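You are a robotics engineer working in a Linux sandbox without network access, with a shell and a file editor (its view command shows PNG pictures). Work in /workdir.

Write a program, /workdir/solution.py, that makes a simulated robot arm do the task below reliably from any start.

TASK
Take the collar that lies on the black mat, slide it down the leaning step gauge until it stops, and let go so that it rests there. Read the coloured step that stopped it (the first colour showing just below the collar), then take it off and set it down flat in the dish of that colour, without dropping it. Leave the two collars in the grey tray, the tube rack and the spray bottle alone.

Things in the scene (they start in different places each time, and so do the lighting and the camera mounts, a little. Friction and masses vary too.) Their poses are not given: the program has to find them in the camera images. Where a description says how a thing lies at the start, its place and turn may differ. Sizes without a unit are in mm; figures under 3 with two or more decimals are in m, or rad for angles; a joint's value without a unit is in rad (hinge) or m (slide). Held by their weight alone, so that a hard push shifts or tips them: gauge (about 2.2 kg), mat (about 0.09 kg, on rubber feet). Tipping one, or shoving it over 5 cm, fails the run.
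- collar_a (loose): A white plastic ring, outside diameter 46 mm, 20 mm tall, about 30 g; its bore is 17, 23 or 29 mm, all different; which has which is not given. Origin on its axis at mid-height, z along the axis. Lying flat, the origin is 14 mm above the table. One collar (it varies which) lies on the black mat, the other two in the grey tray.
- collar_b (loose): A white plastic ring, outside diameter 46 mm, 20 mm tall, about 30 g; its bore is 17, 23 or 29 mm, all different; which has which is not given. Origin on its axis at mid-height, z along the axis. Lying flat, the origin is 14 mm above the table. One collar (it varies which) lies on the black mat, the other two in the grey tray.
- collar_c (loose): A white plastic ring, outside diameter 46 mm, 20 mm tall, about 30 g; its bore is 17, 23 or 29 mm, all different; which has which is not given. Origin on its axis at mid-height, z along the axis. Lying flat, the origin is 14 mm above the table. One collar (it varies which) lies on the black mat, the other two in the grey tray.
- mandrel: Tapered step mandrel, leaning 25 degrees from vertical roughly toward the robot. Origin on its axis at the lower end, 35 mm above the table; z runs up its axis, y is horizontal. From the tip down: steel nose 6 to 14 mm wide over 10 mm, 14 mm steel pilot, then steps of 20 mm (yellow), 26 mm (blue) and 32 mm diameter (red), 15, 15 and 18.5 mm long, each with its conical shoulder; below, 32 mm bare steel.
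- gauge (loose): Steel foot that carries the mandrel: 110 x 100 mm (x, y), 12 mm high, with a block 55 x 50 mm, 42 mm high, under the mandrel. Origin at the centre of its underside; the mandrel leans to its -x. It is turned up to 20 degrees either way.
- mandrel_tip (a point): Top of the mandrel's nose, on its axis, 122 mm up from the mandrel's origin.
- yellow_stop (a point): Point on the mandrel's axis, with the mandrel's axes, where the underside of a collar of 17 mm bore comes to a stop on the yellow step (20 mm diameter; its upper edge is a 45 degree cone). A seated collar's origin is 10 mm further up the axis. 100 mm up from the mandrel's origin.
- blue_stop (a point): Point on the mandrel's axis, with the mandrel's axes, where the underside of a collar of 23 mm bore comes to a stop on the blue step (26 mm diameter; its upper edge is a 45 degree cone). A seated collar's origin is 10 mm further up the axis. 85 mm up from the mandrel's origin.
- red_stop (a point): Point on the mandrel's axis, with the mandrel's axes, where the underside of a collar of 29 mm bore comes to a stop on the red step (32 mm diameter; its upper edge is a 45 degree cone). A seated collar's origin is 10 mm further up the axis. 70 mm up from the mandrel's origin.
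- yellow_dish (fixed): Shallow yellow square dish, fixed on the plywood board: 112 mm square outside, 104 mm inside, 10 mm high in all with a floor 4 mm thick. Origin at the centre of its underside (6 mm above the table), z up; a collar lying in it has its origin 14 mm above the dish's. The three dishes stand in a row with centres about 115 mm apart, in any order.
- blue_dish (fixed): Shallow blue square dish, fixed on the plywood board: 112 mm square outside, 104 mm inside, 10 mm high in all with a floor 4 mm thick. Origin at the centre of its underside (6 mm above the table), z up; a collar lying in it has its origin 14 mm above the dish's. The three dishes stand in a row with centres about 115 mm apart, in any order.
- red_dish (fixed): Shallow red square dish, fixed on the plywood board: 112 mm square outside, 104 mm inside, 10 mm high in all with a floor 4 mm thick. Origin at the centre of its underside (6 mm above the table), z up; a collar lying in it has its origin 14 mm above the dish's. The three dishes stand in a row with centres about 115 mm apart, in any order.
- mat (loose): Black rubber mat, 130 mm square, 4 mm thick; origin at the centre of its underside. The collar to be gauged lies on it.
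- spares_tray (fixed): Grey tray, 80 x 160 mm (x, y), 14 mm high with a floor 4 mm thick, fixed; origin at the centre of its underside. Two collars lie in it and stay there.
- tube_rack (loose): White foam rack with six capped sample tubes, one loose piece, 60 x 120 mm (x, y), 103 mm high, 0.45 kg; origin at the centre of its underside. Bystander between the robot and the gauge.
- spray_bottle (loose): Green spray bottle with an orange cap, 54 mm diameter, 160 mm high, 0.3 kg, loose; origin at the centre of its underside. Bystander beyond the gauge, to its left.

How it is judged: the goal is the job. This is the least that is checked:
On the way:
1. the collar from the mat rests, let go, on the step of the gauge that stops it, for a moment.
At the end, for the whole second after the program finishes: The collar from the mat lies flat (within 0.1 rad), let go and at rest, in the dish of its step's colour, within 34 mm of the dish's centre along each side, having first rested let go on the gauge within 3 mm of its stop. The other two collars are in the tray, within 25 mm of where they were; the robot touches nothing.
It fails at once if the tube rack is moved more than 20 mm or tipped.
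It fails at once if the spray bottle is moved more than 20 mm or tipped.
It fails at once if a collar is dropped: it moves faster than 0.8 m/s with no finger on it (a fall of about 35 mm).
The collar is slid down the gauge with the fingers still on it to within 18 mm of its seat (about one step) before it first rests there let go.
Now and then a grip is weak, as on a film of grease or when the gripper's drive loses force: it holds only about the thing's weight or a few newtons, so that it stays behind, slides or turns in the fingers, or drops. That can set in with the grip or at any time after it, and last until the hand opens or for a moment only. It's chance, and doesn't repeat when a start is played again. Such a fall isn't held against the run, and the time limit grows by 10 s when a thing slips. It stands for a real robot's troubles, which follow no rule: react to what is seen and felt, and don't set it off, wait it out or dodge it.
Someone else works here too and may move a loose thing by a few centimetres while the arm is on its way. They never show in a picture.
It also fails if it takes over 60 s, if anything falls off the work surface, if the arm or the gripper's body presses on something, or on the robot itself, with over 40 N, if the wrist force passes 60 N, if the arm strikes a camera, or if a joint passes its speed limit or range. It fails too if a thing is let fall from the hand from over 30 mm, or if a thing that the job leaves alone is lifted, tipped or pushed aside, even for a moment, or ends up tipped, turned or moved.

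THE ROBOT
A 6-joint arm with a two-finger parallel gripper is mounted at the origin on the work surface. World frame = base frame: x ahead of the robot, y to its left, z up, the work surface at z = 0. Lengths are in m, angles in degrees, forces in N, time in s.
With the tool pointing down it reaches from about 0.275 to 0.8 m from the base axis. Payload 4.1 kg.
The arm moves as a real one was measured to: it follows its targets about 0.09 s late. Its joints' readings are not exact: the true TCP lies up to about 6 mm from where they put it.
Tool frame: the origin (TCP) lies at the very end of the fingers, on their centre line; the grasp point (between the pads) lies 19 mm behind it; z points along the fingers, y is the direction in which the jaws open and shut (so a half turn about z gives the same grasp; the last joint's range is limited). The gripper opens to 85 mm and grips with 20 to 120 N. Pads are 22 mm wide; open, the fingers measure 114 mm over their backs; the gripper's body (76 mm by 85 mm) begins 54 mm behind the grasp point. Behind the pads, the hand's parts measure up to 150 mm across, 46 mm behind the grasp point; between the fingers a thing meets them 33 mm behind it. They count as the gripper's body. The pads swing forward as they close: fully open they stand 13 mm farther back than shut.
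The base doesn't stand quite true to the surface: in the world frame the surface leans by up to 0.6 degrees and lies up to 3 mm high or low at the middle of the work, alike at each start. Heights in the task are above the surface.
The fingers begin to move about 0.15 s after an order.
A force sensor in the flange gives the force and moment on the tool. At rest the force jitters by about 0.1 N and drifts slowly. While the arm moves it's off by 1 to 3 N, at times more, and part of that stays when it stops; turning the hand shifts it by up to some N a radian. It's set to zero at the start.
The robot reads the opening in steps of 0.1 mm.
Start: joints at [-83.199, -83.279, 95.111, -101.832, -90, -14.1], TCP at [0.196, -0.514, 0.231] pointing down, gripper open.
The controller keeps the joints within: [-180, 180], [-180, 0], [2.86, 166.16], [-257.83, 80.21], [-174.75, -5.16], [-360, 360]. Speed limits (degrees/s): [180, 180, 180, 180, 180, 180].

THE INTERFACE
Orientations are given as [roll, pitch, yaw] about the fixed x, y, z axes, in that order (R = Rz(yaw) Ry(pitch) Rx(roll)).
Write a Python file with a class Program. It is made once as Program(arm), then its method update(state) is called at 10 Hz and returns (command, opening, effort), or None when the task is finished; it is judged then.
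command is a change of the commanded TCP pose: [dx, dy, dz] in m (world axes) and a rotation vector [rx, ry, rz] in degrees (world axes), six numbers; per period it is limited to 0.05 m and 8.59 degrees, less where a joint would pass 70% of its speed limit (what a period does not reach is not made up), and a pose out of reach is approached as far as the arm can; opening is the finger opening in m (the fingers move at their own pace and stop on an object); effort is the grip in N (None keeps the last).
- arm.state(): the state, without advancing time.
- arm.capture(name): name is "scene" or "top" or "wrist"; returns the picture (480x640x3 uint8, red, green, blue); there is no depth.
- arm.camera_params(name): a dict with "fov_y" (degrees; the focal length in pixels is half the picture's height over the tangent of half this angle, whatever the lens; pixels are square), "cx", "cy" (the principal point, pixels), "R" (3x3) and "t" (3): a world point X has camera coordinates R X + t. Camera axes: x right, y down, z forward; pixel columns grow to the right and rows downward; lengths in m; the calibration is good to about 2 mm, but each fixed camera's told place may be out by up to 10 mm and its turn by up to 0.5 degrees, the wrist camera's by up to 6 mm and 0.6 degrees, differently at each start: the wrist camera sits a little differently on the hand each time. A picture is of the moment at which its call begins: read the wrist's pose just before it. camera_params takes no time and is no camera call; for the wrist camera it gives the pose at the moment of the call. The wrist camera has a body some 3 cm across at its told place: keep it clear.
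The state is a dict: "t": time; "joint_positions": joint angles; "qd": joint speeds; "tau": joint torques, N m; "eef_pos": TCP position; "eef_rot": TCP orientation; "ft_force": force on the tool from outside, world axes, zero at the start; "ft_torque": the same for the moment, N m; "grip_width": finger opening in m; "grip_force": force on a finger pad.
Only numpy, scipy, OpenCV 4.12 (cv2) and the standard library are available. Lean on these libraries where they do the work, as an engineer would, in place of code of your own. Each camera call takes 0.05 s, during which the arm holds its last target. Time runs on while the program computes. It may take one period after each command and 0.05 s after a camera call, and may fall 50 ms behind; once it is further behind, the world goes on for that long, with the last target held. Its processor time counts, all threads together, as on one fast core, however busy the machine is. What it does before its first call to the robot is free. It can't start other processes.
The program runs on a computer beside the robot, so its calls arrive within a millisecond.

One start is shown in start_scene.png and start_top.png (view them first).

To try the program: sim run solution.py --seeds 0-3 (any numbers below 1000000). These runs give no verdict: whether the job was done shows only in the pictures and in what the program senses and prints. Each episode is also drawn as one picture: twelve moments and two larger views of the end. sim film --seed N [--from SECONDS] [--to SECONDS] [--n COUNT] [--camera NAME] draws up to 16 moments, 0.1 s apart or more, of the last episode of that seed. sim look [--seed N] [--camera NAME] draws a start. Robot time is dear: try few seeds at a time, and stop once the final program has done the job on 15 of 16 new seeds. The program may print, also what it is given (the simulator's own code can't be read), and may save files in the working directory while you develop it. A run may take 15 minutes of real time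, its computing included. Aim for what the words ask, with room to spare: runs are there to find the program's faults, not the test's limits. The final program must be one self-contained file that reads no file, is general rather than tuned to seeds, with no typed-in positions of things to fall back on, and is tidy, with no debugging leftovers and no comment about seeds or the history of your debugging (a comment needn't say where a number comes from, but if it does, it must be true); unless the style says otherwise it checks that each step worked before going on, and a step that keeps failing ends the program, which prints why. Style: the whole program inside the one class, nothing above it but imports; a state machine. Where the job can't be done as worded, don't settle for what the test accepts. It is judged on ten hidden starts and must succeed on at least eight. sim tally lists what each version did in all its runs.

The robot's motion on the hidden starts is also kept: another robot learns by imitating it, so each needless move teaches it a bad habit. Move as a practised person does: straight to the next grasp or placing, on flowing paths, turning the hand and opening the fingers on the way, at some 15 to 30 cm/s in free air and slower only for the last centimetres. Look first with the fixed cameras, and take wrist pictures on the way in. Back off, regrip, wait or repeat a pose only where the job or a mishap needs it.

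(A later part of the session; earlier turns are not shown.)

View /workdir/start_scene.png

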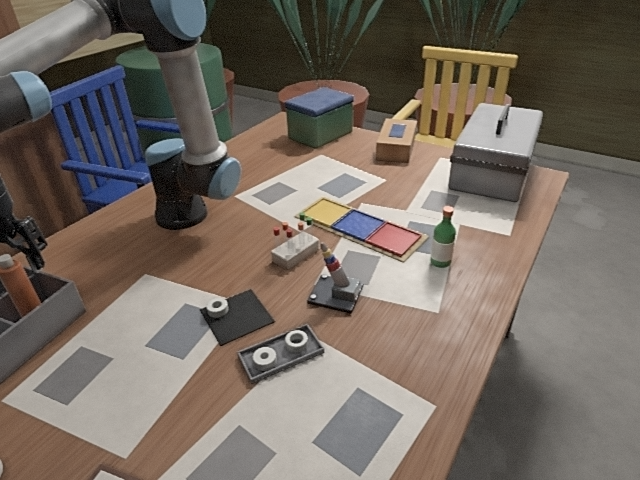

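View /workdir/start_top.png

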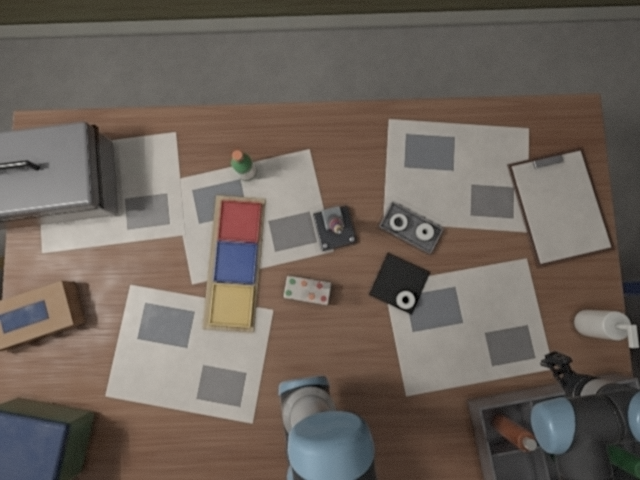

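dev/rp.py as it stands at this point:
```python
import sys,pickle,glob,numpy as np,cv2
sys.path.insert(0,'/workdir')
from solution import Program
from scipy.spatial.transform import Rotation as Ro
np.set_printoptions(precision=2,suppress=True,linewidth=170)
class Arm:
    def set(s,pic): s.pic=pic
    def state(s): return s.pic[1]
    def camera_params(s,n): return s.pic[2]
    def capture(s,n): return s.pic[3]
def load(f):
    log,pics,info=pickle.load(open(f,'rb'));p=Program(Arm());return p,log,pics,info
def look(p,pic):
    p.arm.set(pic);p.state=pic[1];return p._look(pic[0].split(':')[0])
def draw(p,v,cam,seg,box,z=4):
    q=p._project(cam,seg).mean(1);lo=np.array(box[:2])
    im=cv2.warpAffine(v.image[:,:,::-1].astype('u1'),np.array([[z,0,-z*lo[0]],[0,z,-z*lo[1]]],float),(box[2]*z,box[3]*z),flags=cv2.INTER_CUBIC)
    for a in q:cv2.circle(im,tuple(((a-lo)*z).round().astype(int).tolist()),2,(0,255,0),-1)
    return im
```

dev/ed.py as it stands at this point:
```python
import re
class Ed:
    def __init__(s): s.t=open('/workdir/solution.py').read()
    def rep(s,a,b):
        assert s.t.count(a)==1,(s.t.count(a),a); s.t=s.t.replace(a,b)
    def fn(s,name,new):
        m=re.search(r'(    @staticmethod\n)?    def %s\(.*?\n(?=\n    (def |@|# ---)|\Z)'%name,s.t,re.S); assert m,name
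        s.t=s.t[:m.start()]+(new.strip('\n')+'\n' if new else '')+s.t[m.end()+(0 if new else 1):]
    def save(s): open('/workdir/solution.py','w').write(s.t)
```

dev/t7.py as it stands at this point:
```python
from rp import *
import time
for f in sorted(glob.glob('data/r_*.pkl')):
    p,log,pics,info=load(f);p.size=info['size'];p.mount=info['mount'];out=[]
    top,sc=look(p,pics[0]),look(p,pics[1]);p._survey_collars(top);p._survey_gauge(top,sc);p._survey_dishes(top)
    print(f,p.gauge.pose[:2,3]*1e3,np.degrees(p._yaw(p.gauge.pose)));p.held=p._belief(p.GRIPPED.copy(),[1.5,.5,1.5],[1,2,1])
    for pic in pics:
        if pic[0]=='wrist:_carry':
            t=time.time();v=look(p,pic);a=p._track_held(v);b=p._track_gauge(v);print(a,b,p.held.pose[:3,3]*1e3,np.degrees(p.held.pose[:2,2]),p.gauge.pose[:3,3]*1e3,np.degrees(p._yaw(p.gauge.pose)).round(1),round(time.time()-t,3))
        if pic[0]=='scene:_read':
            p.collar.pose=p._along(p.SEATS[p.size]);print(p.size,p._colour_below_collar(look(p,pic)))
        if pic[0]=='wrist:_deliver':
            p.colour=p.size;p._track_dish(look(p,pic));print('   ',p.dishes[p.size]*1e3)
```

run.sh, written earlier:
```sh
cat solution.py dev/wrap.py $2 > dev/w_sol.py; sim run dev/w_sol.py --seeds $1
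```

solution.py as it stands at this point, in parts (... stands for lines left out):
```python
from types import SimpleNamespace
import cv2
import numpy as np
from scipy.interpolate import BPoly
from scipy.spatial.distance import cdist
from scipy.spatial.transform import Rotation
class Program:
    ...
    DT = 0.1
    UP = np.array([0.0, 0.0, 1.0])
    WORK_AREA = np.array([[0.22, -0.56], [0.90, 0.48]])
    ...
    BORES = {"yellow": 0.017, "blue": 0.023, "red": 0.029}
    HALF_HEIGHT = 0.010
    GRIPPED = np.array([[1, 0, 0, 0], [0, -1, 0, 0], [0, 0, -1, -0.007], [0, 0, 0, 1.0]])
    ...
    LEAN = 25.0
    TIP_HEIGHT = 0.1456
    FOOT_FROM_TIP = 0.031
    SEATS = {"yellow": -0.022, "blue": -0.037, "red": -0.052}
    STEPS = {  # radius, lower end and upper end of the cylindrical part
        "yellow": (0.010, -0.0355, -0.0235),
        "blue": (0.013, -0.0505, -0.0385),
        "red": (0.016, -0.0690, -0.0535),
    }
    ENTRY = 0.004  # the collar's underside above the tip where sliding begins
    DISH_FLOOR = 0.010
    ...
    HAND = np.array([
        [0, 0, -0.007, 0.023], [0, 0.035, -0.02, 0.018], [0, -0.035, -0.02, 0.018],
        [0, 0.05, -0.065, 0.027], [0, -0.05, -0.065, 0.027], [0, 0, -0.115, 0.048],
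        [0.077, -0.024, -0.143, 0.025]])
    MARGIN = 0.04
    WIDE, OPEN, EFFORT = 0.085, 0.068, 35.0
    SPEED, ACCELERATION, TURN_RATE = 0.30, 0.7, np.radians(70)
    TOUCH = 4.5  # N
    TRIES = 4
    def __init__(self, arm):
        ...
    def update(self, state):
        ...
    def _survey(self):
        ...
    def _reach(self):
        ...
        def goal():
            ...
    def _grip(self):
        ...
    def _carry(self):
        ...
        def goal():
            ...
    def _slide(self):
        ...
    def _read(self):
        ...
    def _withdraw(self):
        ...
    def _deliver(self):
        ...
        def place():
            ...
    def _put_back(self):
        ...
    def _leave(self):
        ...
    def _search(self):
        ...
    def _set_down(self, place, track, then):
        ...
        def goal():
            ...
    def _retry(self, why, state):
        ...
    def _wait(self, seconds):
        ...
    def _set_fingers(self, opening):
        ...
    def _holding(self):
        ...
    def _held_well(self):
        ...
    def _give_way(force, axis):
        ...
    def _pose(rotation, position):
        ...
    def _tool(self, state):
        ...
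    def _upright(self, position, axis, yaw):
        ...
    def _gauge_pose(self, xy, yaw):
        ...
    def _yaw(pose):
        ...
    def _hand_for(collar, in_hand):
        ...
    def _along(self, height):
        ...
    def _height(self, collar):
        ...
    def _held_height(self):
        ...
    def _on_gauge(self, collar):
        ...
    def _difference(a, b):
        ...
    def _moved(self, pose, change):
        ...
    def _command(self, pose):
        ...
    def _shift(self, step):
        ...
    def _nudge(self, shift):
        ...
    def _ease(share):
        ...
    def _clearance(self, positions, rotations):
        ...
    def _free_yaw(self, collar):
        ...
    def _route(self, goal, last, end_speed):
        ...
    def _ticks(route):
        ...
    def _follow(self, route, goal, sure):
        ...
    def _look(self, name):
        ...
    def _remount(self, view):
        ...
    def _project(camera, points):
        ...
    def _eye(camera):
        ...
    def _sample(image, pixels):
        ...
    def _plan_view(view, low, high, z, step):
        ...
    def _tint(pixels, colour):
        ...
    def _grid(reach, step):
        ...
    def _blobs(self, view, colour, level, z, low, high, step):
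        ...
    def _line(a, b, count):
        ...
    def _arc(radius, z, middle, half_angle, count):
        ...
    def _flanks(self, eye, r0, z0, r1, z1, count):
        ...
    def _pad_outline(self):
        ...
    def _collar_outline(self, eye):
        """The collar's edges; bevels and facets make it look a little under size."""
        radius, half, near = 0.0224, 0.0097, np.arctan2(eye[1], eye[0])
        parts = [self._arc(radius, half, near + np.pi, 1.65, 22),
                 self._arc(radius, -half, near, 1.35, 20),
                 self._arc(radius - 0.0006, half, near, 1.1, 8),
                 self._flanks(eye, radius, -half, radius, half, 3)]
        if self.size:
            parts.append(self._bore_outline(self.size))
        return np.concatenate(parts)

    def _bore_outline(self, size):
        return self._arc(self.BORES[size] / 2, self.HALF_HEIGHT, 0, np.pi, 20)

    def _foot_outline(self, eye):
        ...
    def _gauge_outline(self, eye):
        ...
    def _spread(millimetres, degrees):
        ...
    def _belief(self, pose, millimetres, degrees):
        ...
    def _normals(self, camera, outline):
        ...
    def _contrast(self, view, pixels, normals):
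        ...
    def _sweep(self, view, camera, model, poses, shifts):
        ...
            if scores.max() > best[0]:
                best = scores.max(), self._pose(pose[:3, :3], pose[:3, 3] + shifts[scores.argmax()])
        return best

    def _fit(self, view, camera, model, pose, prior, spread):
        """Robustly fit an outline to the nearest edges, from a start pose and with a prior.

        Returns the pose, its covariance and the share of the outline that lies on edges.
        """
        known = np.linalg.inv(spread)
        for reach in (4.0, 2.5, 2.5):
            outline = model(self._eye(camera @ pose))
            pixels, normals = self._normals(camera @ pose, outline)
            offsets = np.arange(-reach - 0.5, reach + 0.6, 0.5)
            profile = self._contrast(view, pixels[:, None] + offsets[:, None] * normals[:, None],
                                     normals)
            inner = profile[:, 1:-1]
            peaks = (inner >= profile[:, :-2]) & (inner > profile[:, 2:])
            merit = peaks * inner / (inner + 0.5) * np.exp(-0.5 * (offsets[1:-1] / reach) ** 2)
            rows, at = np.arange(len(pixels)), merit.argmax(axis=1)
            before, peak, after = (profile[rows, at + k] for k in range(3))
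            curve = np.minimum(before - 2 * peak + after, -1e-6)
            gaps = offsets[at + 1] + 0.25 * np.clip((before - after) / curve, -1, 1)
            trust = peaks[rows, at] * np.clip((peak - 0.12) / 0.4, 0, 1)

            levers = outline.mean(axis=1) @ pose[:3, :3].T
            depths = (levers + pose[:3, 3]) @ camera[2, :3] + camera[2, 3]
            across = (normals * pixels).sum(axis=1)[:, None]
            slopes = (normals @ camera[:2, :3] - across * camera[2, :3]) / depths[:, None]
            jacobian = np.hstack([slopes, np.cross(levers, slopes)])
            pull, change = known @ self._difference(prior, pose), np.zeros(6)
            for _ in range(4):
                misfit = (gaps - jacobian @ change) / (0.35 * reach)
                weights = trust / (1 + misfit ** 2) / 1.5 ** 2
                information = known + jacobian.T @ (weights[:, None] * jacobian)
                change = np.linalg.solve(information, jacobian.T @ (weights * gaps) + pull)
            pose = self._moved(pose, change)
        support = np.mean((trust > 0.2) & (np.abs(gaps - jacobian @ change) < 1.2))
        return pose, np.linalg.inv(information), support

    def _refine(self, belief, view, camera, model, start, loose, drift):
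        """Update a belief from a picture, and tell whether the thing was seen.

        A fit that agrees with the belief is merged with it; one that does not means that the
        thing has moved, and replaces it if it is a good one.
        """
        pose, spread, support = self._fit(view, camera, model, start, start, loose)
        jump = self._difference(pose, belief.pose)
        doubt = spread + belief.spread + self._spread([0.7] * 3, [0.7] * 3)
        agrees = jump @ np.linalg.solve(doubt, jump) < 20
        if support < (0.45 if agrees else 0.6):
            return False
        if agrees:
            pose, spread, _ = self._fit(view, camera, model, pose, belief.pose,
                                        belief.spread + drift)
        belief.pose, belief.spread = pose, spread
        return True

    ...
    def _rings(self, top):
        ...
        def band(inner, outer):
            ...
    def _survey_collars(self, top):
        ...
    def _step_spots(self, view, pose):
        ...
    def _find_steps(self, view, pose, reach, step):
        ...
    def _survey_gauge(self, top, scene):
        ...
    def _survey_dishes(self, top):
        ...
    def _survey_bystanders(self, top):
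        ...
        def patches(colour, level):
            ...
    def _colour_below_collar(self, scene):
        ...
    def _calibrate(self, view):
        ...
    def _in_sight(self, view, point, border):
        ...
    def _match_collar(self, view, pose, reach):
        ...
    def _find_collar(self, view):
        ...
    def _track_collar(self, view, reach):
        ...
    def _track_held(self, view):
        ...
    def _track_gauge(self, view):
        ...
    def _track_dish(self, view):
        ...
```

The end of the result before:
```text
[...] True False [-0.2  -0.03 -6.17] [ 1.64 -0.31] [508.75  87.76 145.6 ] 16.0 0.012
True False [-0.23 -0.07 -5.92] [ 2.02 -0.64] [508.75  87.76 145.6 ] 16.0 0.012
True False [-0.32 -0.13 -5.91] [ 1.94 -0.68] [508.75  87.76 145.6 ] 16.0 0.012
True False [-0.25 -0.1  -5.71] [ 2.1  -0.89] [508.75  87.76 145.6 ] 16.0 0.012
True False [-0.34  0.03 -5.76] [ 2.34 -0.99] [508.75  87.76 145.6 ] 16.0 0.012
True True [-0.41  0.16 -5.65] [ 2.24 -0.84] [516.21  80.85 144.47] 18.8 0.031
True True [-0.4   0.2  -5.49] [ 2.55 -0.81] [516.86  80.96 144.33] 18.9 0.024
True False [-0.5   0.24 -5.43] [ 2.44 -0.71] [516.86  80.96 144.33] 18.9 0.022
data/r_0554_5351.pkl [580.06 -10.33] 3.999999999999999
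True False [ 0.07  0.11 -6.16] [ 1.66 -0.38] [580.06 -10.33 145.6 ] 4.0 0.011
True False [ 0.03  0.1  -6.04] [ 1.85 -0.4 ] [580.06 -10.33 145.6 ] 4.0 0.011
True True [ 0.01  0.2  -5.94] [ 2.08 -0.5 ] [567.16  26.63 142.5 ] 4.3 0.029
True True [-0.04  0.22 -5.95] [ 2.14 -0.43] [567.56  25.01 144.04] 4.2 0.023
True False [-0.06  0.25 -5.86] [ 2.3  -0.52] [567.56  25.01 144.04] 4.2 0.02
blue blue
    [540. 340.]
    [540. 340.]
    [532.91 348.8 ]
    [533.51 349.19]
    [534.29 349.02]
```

```bash
cd /workdir; cat > dev/t8.py <<'E'
from rp import *
from scipy.optimize import least_squares
M=[];X0=[];ps=[]
def model(p,eye,q,size):
    r,h,rn,rb,hb=q*1e-3;near=np.arctan2(eye[1],eye[0])
    return np.concatenate([p._arc(r,h,near+np.pi,1.65,22),p._arc(r,-h,near,1.35,20),p._arc(rn,.01,near,1.1,8),p._flanks(eye,r,-h,r,h,3),p._arc(p.BORES[size]/2+rb,hb,0,np.pi,20)])
q0=np.array([22.4,9.7,22.2,0,10])
for k,f in enumerate(sorted(glob.glob('data/r_*.pkl'))):
    p,log,pics,info=load(f);p.size=info['size'];p.mount=info['mount'];p._survey_collars(look(p,pics[0]));p._survey_gauge(look(p,pics[0]),look(p,pics[1]))
    for pic in pics:
        if pic[0]=='wrist:_reach':
            v=look(p,pic)
            if not p._track_collar(v,.05):continue
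            T=p.collar.pose;cam=v.world@T;eye=p._eye(cam);uv,n=p._normals(cam,model(p,eye,q0,p.size));o=np.arange(-2.5,2.6,.1)
            s=p._contrast(v,uv[:,None]+o[:,None]*n[:,None],n);s=cv2.GaussianBlur(s,(9,1),3);a=s.argmax(1);w=np.clip(s.max(1)-.1,0,1)*(a>0)*(a<50)
            M.append((k,v.world,T[:3,3]*0,eye,uv+o[a,None]*n,n,w,p.size))
    X0+=list(p.collar.pose[:3,3]*1e3)
def f(x):
    Y=x[5:].reshape(-1,3)*1e-3
    return np.concatenate([((p._project(P,model(p,eye,x[:5],sz).mean(1)+Y[k])-t)*n).sum(1)*w for k,P,_,eye,t,n,w,sz in M])
s=least_squares(f,np.r_[q0,X0],loss='soft_l1',f_scale=.5);print(s.x,s.fun.std())
E
python3 dev/t8.py
```

```text
[  22.84    8.46   22.87    0.26    9.1   349.27 -424.87   12.27  371.   -269.53   13.24  358.65 -351.69   12.65  473.97 -166.1    15.04] 0.999752088479473
```

```bash
cd /workdir; python3 - <<'E'
import sys;sys.path.insert(0,'dev')
from ed import Ed
e=Ed()
e.rep("The collar's edges; bevels and facets make it look a little under size.","The collar's edges; its bevels put the silhouette a little inside its faces.")
e.rep("0.0224, 0.0097,","0.0228, 0.0085,")
e.rep("self._arc(radius - 0.0006, half, near, 1.1, 8)","self._arc(radius, self.HALF_HEIGHT, near, 1.1, 8)")
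e.rep("self.BORES[size] / 2, self.HALF_HEIGHT, 0","self.BORES[size] / 2 + 0.0002, 0.0091, 0")
e.rep('''        support = np.mean((trust > 0.2) & (np.abs(gaps - jacobian @ change) < 1.2))
        return pose, np.linalg.inv(information), support''','''        hits = np.sum((trust > 0.2) & (np.abs(gaps - jacobian @ change) < 1.2))
        visible = max(np.sum(profile.min(axis=1) > 0), 0.7 * len(pixels))
        return pose, np.linalg.inv(information), hits / visible''')
e.rep("the share of the outline that lies on edges","the share of the visible outline that lies on edges")
e.rep('''        pose, spread, support = self._fit(view, camera, model, start, start, loose)
        jump''','''        fits = [self._fit(view, camera, model, pose, pose, loose) for pose in (belief.pose, start)]
        pose, spread, support = fits[int(fits[1][2] > fits[0][2] + 0.05)]
        jump''')
e.rep("(0.45 if agrees else 0.6)","(0.5 if agrees else 0.65)")
e.save()
E
python3 dev/t7.py | grep -v '^  '
```

```text
data/r_0101_5531.pkl [599.75 -84.76] -16.0
True False [-0.57 -0.03 -6.44] [ 0.29 -0.46] [599.75 -84.76 145.6 ] -16.0 0.017
True False [-0.57 -0.05 -6.44] [ 0.36 -0.6 ] [599.75 -84.76 145.6 ] -16.0 0.016
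True False [-0.56 -0.12 -6.48] [ 0.44 -0.63] [599.75 -84.76 145.6 ] -16.0 0.015
True False [-0.56 -0.16 -6.37] [ 0.53 -0.58] [599.75 -84.76 145.6 ] -16.0 0.016
True True [-0.54 -0.08 -6.4 ] [ 0.77 -0.7 ] [594.33 -77.33 140.89] -15.2 0.039
True True [-0.57 -0.01 -6.38] [ 0.79 -0.73] [594.65 -78.78 142.07] -15.5 0.031
True True [-0.58 -0.02 -6.36] [ 0.79 -0.77] [611.75 -88.71 142.83] -15.5 0.036
True True [-0.62 -0.01 -6.36] [ 0.83 -0.83] [611.61 -88.98 142.94] -15.6 0.031
yellow yellow
data/r_0435_5590.pkl [544.16   6.5 ] -20.0
True False [-0.3  -0.19 -6.8 ] [-0.04 -0.28] [544.16   6.5  145.6 ] -20.0 0.015
True False [-0.34 -0.23 -6.72] [-0.23 -0.25] [544.16   6.5  145.6 ] -20.0 0.015
True False [-0.35 -0.2  -6.69] [-0.15 -0.06] [544.16   6.5  145.6 ] -20.0 0.016
True True [-0.36 -0.19 -6.61] [-0.08  0.02] [540.46  12.79 140.54] -18.4 0.042
True True [-0.32 -0.14 -6.54] [0.11 0.03] [540.82  10.83 142.26] -18.6 0.04
True True [-0.31 -0.14 -6.52] [0.34 0.19] [541.2   10.34 142.67] -18.6 0.034
blue blue
data/r_0531_5557.pkl [508.75  87.76] 16.0
True False [-0.32 -0.06 -6.76] [ 0.46 -0.13] [508.75  87.76 145.6 ] 16.0 0.015
True False [-0.37 -0.06 -6.48] [ 0.68 -0.24] [508.75  87.76 145.6 ] 16.0 0.014
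True False [-0.47 -0.03 -6.45] [ 0.58 -0.25] [508.75  87.76 145.6 ] 16.0 0.014
True False [-0.45 -0.1  -6.18] [ 0.7  -0.33] [508.75  87.76 145.6 ] 16.0 0.014
True False [-0.44 -0.07 -5.91] [ 0.79 -0.5 ] [508.75  87.76 145.6 ] 16.0 0.014
True True [-0.59  0.12 -5.95] [ 0.84 -0.53] [516.21  80.85 144.47] 18.8 0.036
True True [-0.6   0.12 -5.9 ] [ 1.13 -0.73] [516.86  80.96 144.32] 18.9 0.029
True True [-0.66  0.11 -5.96] [ 1.11 -0.83] [517.07  81.02 144.42] 19.0 0.028
data/r_0554_5351.pkl [580.06 -10.33] 3.999999999999999
True False [-0.02  0.12 -6.72] [1.07 0.28] [580.06 -10.33 145.6 ] 4.0 0.014
True False [-0.07  0.08 -6.61] [1.11 0.38] [580.06 -10.33 145.6 ] 4.0 0.013
True True [-0.14  0.16 -6.56] [1.03 0.08] [567.16  26.63 142.5 ] 4.3 0.035
True True [-0.17  0.2  -6.51] [ 1.01 -0.04] [567.56  25.01 144.04] 4.2 0.028
True True [-0.2   0.21 -6.42] [ 1.05 -0.21] [567.72  24.7  144.13] 4.2 0.029
blue blue
```

```bash
cd /workdir; sh dev/run.sh 1 | grep -v drawn;  sh dev/run.sh 4-11 | grep -v drawn
```

```text
seed 1: ran (14.0 s)
  peaks (forces smoothed over 0.04 s; joint_speed as a share of its limit): {'wrist_N': 18.98, 'joint_speed': 0.27}
  printed:
    colour below the collar: yellow; by height: yellow; by bore: yellow
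    done: the collar lies in the yellow dish
    key 0531_5557 max cpu 0.048 0.00_reach 2.20_grip 2.70_carry 5.50_slide 6.80_read 8.00_grip 8.50_withdraw 9.00_deliver 12.05_leave 12.65end
1 run
seed 4: ran (15.1 s)
  peaks (forces smoothed over 0.04 s; joint_speed as a share of its limit): {'wrist_N': 20.68, 'joint_speed': 0.22}
  printed:
    colour below the collar: blue; by height: blue; by bore: blue
    done: the collar lies in the blue dish
    key 0305_5717 max cpu 0.045 0.00_reach 2.90_grip 3.40_carry 5.45_slide 7.40_read 8.60_reach 8.90_grip 9.40_withdraw 10.10_deliver 13.15_leave 13.75end
seed 5: ran (15.15 s)
  peaks (forces smoothed over 0.04 s; joint_speed as a share of its limit): {'wrist_N': 27.28, 'joint_speed': 0.27}
  printed:
    colour below the collar: red; by height: red; by bore: red
    done: the collar lies in the red dish
    key 0442_5508 max cpu 0.040 0.00_reach 2.55_grip 3.05_carry 5.95_slide 7.65_read 8.85_grip 9.35_withdraw 10.25_deliver 13.20_leave 13.80end
seed 6: ran (14.1 s)
  peaks (forces smoothed over 0.04 s; joint_speed as a share of its limit): {'wrist_N': 18.94, 'joint_speed': 0.23}
  printed:
    colour below the collar: blue; by height: blue; by bore: blue
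    done: the collar lies in the blue dish
    key 0620_5698 max cpu 0.046 0.00_reach 2.55_grip 3.05_carry 5.10_slide 6.60_read 7.80_grip 8.30_withdraw 9.00_deliver 12.15_leave 12.75end
seed 7: ran (13.65 s)
  peaks (forces smoothed over 0.04 s; joint_speed as a share of its limit): {'wrist_N': 15.85, 'joint_speed': 0.31}
  printed:
    colour below the collar: yellow; by height: yellow; by bore: yellow
    done: the collar lies in the yellow dish
    key 0376_5598 max cpu 0.045 0.00_reach 2.75_grip 3.25_carry 5.90_slide 6.80_read 7.90_grip 8.40_withdraw 8.90_deliver 11.70_leave 12.30end
seed 8: ran (14.95 s)
  peaks (forces smoothed over 0.04 s; joint_speed as a share of its limit): {'wrist_N': 14.31, 'joint_speed': 0.27}; upsets: ['gauge was moved 16 mm at 5.0 s']
  printed:
    colour below the collar: red; by height: red; by bore: red
    done: the collar lies in the red dish
    key 0514_5557 max cpu 0.040 0.00_reach 2.45_grip 2.95_carry 5.85_slide 7.75_read 8.85_grip 9.35_withdraw 10.25_deliver 13.00_leave 13.60end
seed 9: ran (18.6 s)
  peaks (forces smoothed over 0.04 s; joint_speed as a share of its limit): {'wrist_N': 19.98, 'joint_speed': 0.21}; upsets: ['gauge was moved 22 mm at 5.2 s']
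  printed:
    7.8 s: the gauge is not where it was seen
    colour below the collar: blue; by height: yellow; by bore: yellow
    done: the collar lies in the yellow dish
    key 0310_5769 max cpu 0.040 0.00_reach 2.90_grip 3.40_carry 8.90_slide 10.30_read 11.50_reach 11.70_grip 12.20_withdraw 12.80_deliver 16.65_leave 17.25end
seed 10: ran (14.55 s)
  peaks (forces smoothed over 0.04 s; joint_speed as a share of its limit): {'wrist_N': 17.13, 'joint_speed': 0.27}
  printed:
    colour below the collar: blue; by height: blue; by bore: blue
    done: the collar lies in the blue dish
    key 0091_5584 max cpu 0.046 0.00_reach 3.10_grip 3.60_carry 5.55_slide 7.15_read 8.25_grip 8.75_withdraw 9.45_deliver 12.60_leave 13.20end
seed 11: ran (14.1 s)
  peaks (forces smoothed over 0.04 s; joint_speed as a share of its limit): {'wrist_N': 12.96, 'joint_speed': 0.24}
  printed:
    colour below the collar: blue; by height: blue; by bore: blue
    done: the collar lies in the blue dish
    key 0183_5273 max cpu 0.040 0.00_reach 2.55_grip 3.05_carry 5.00_slide 6.60_read 7.80_grip 8.30_withdraw 9.00_deliver 12.15_leave 12.75end
8 run
```

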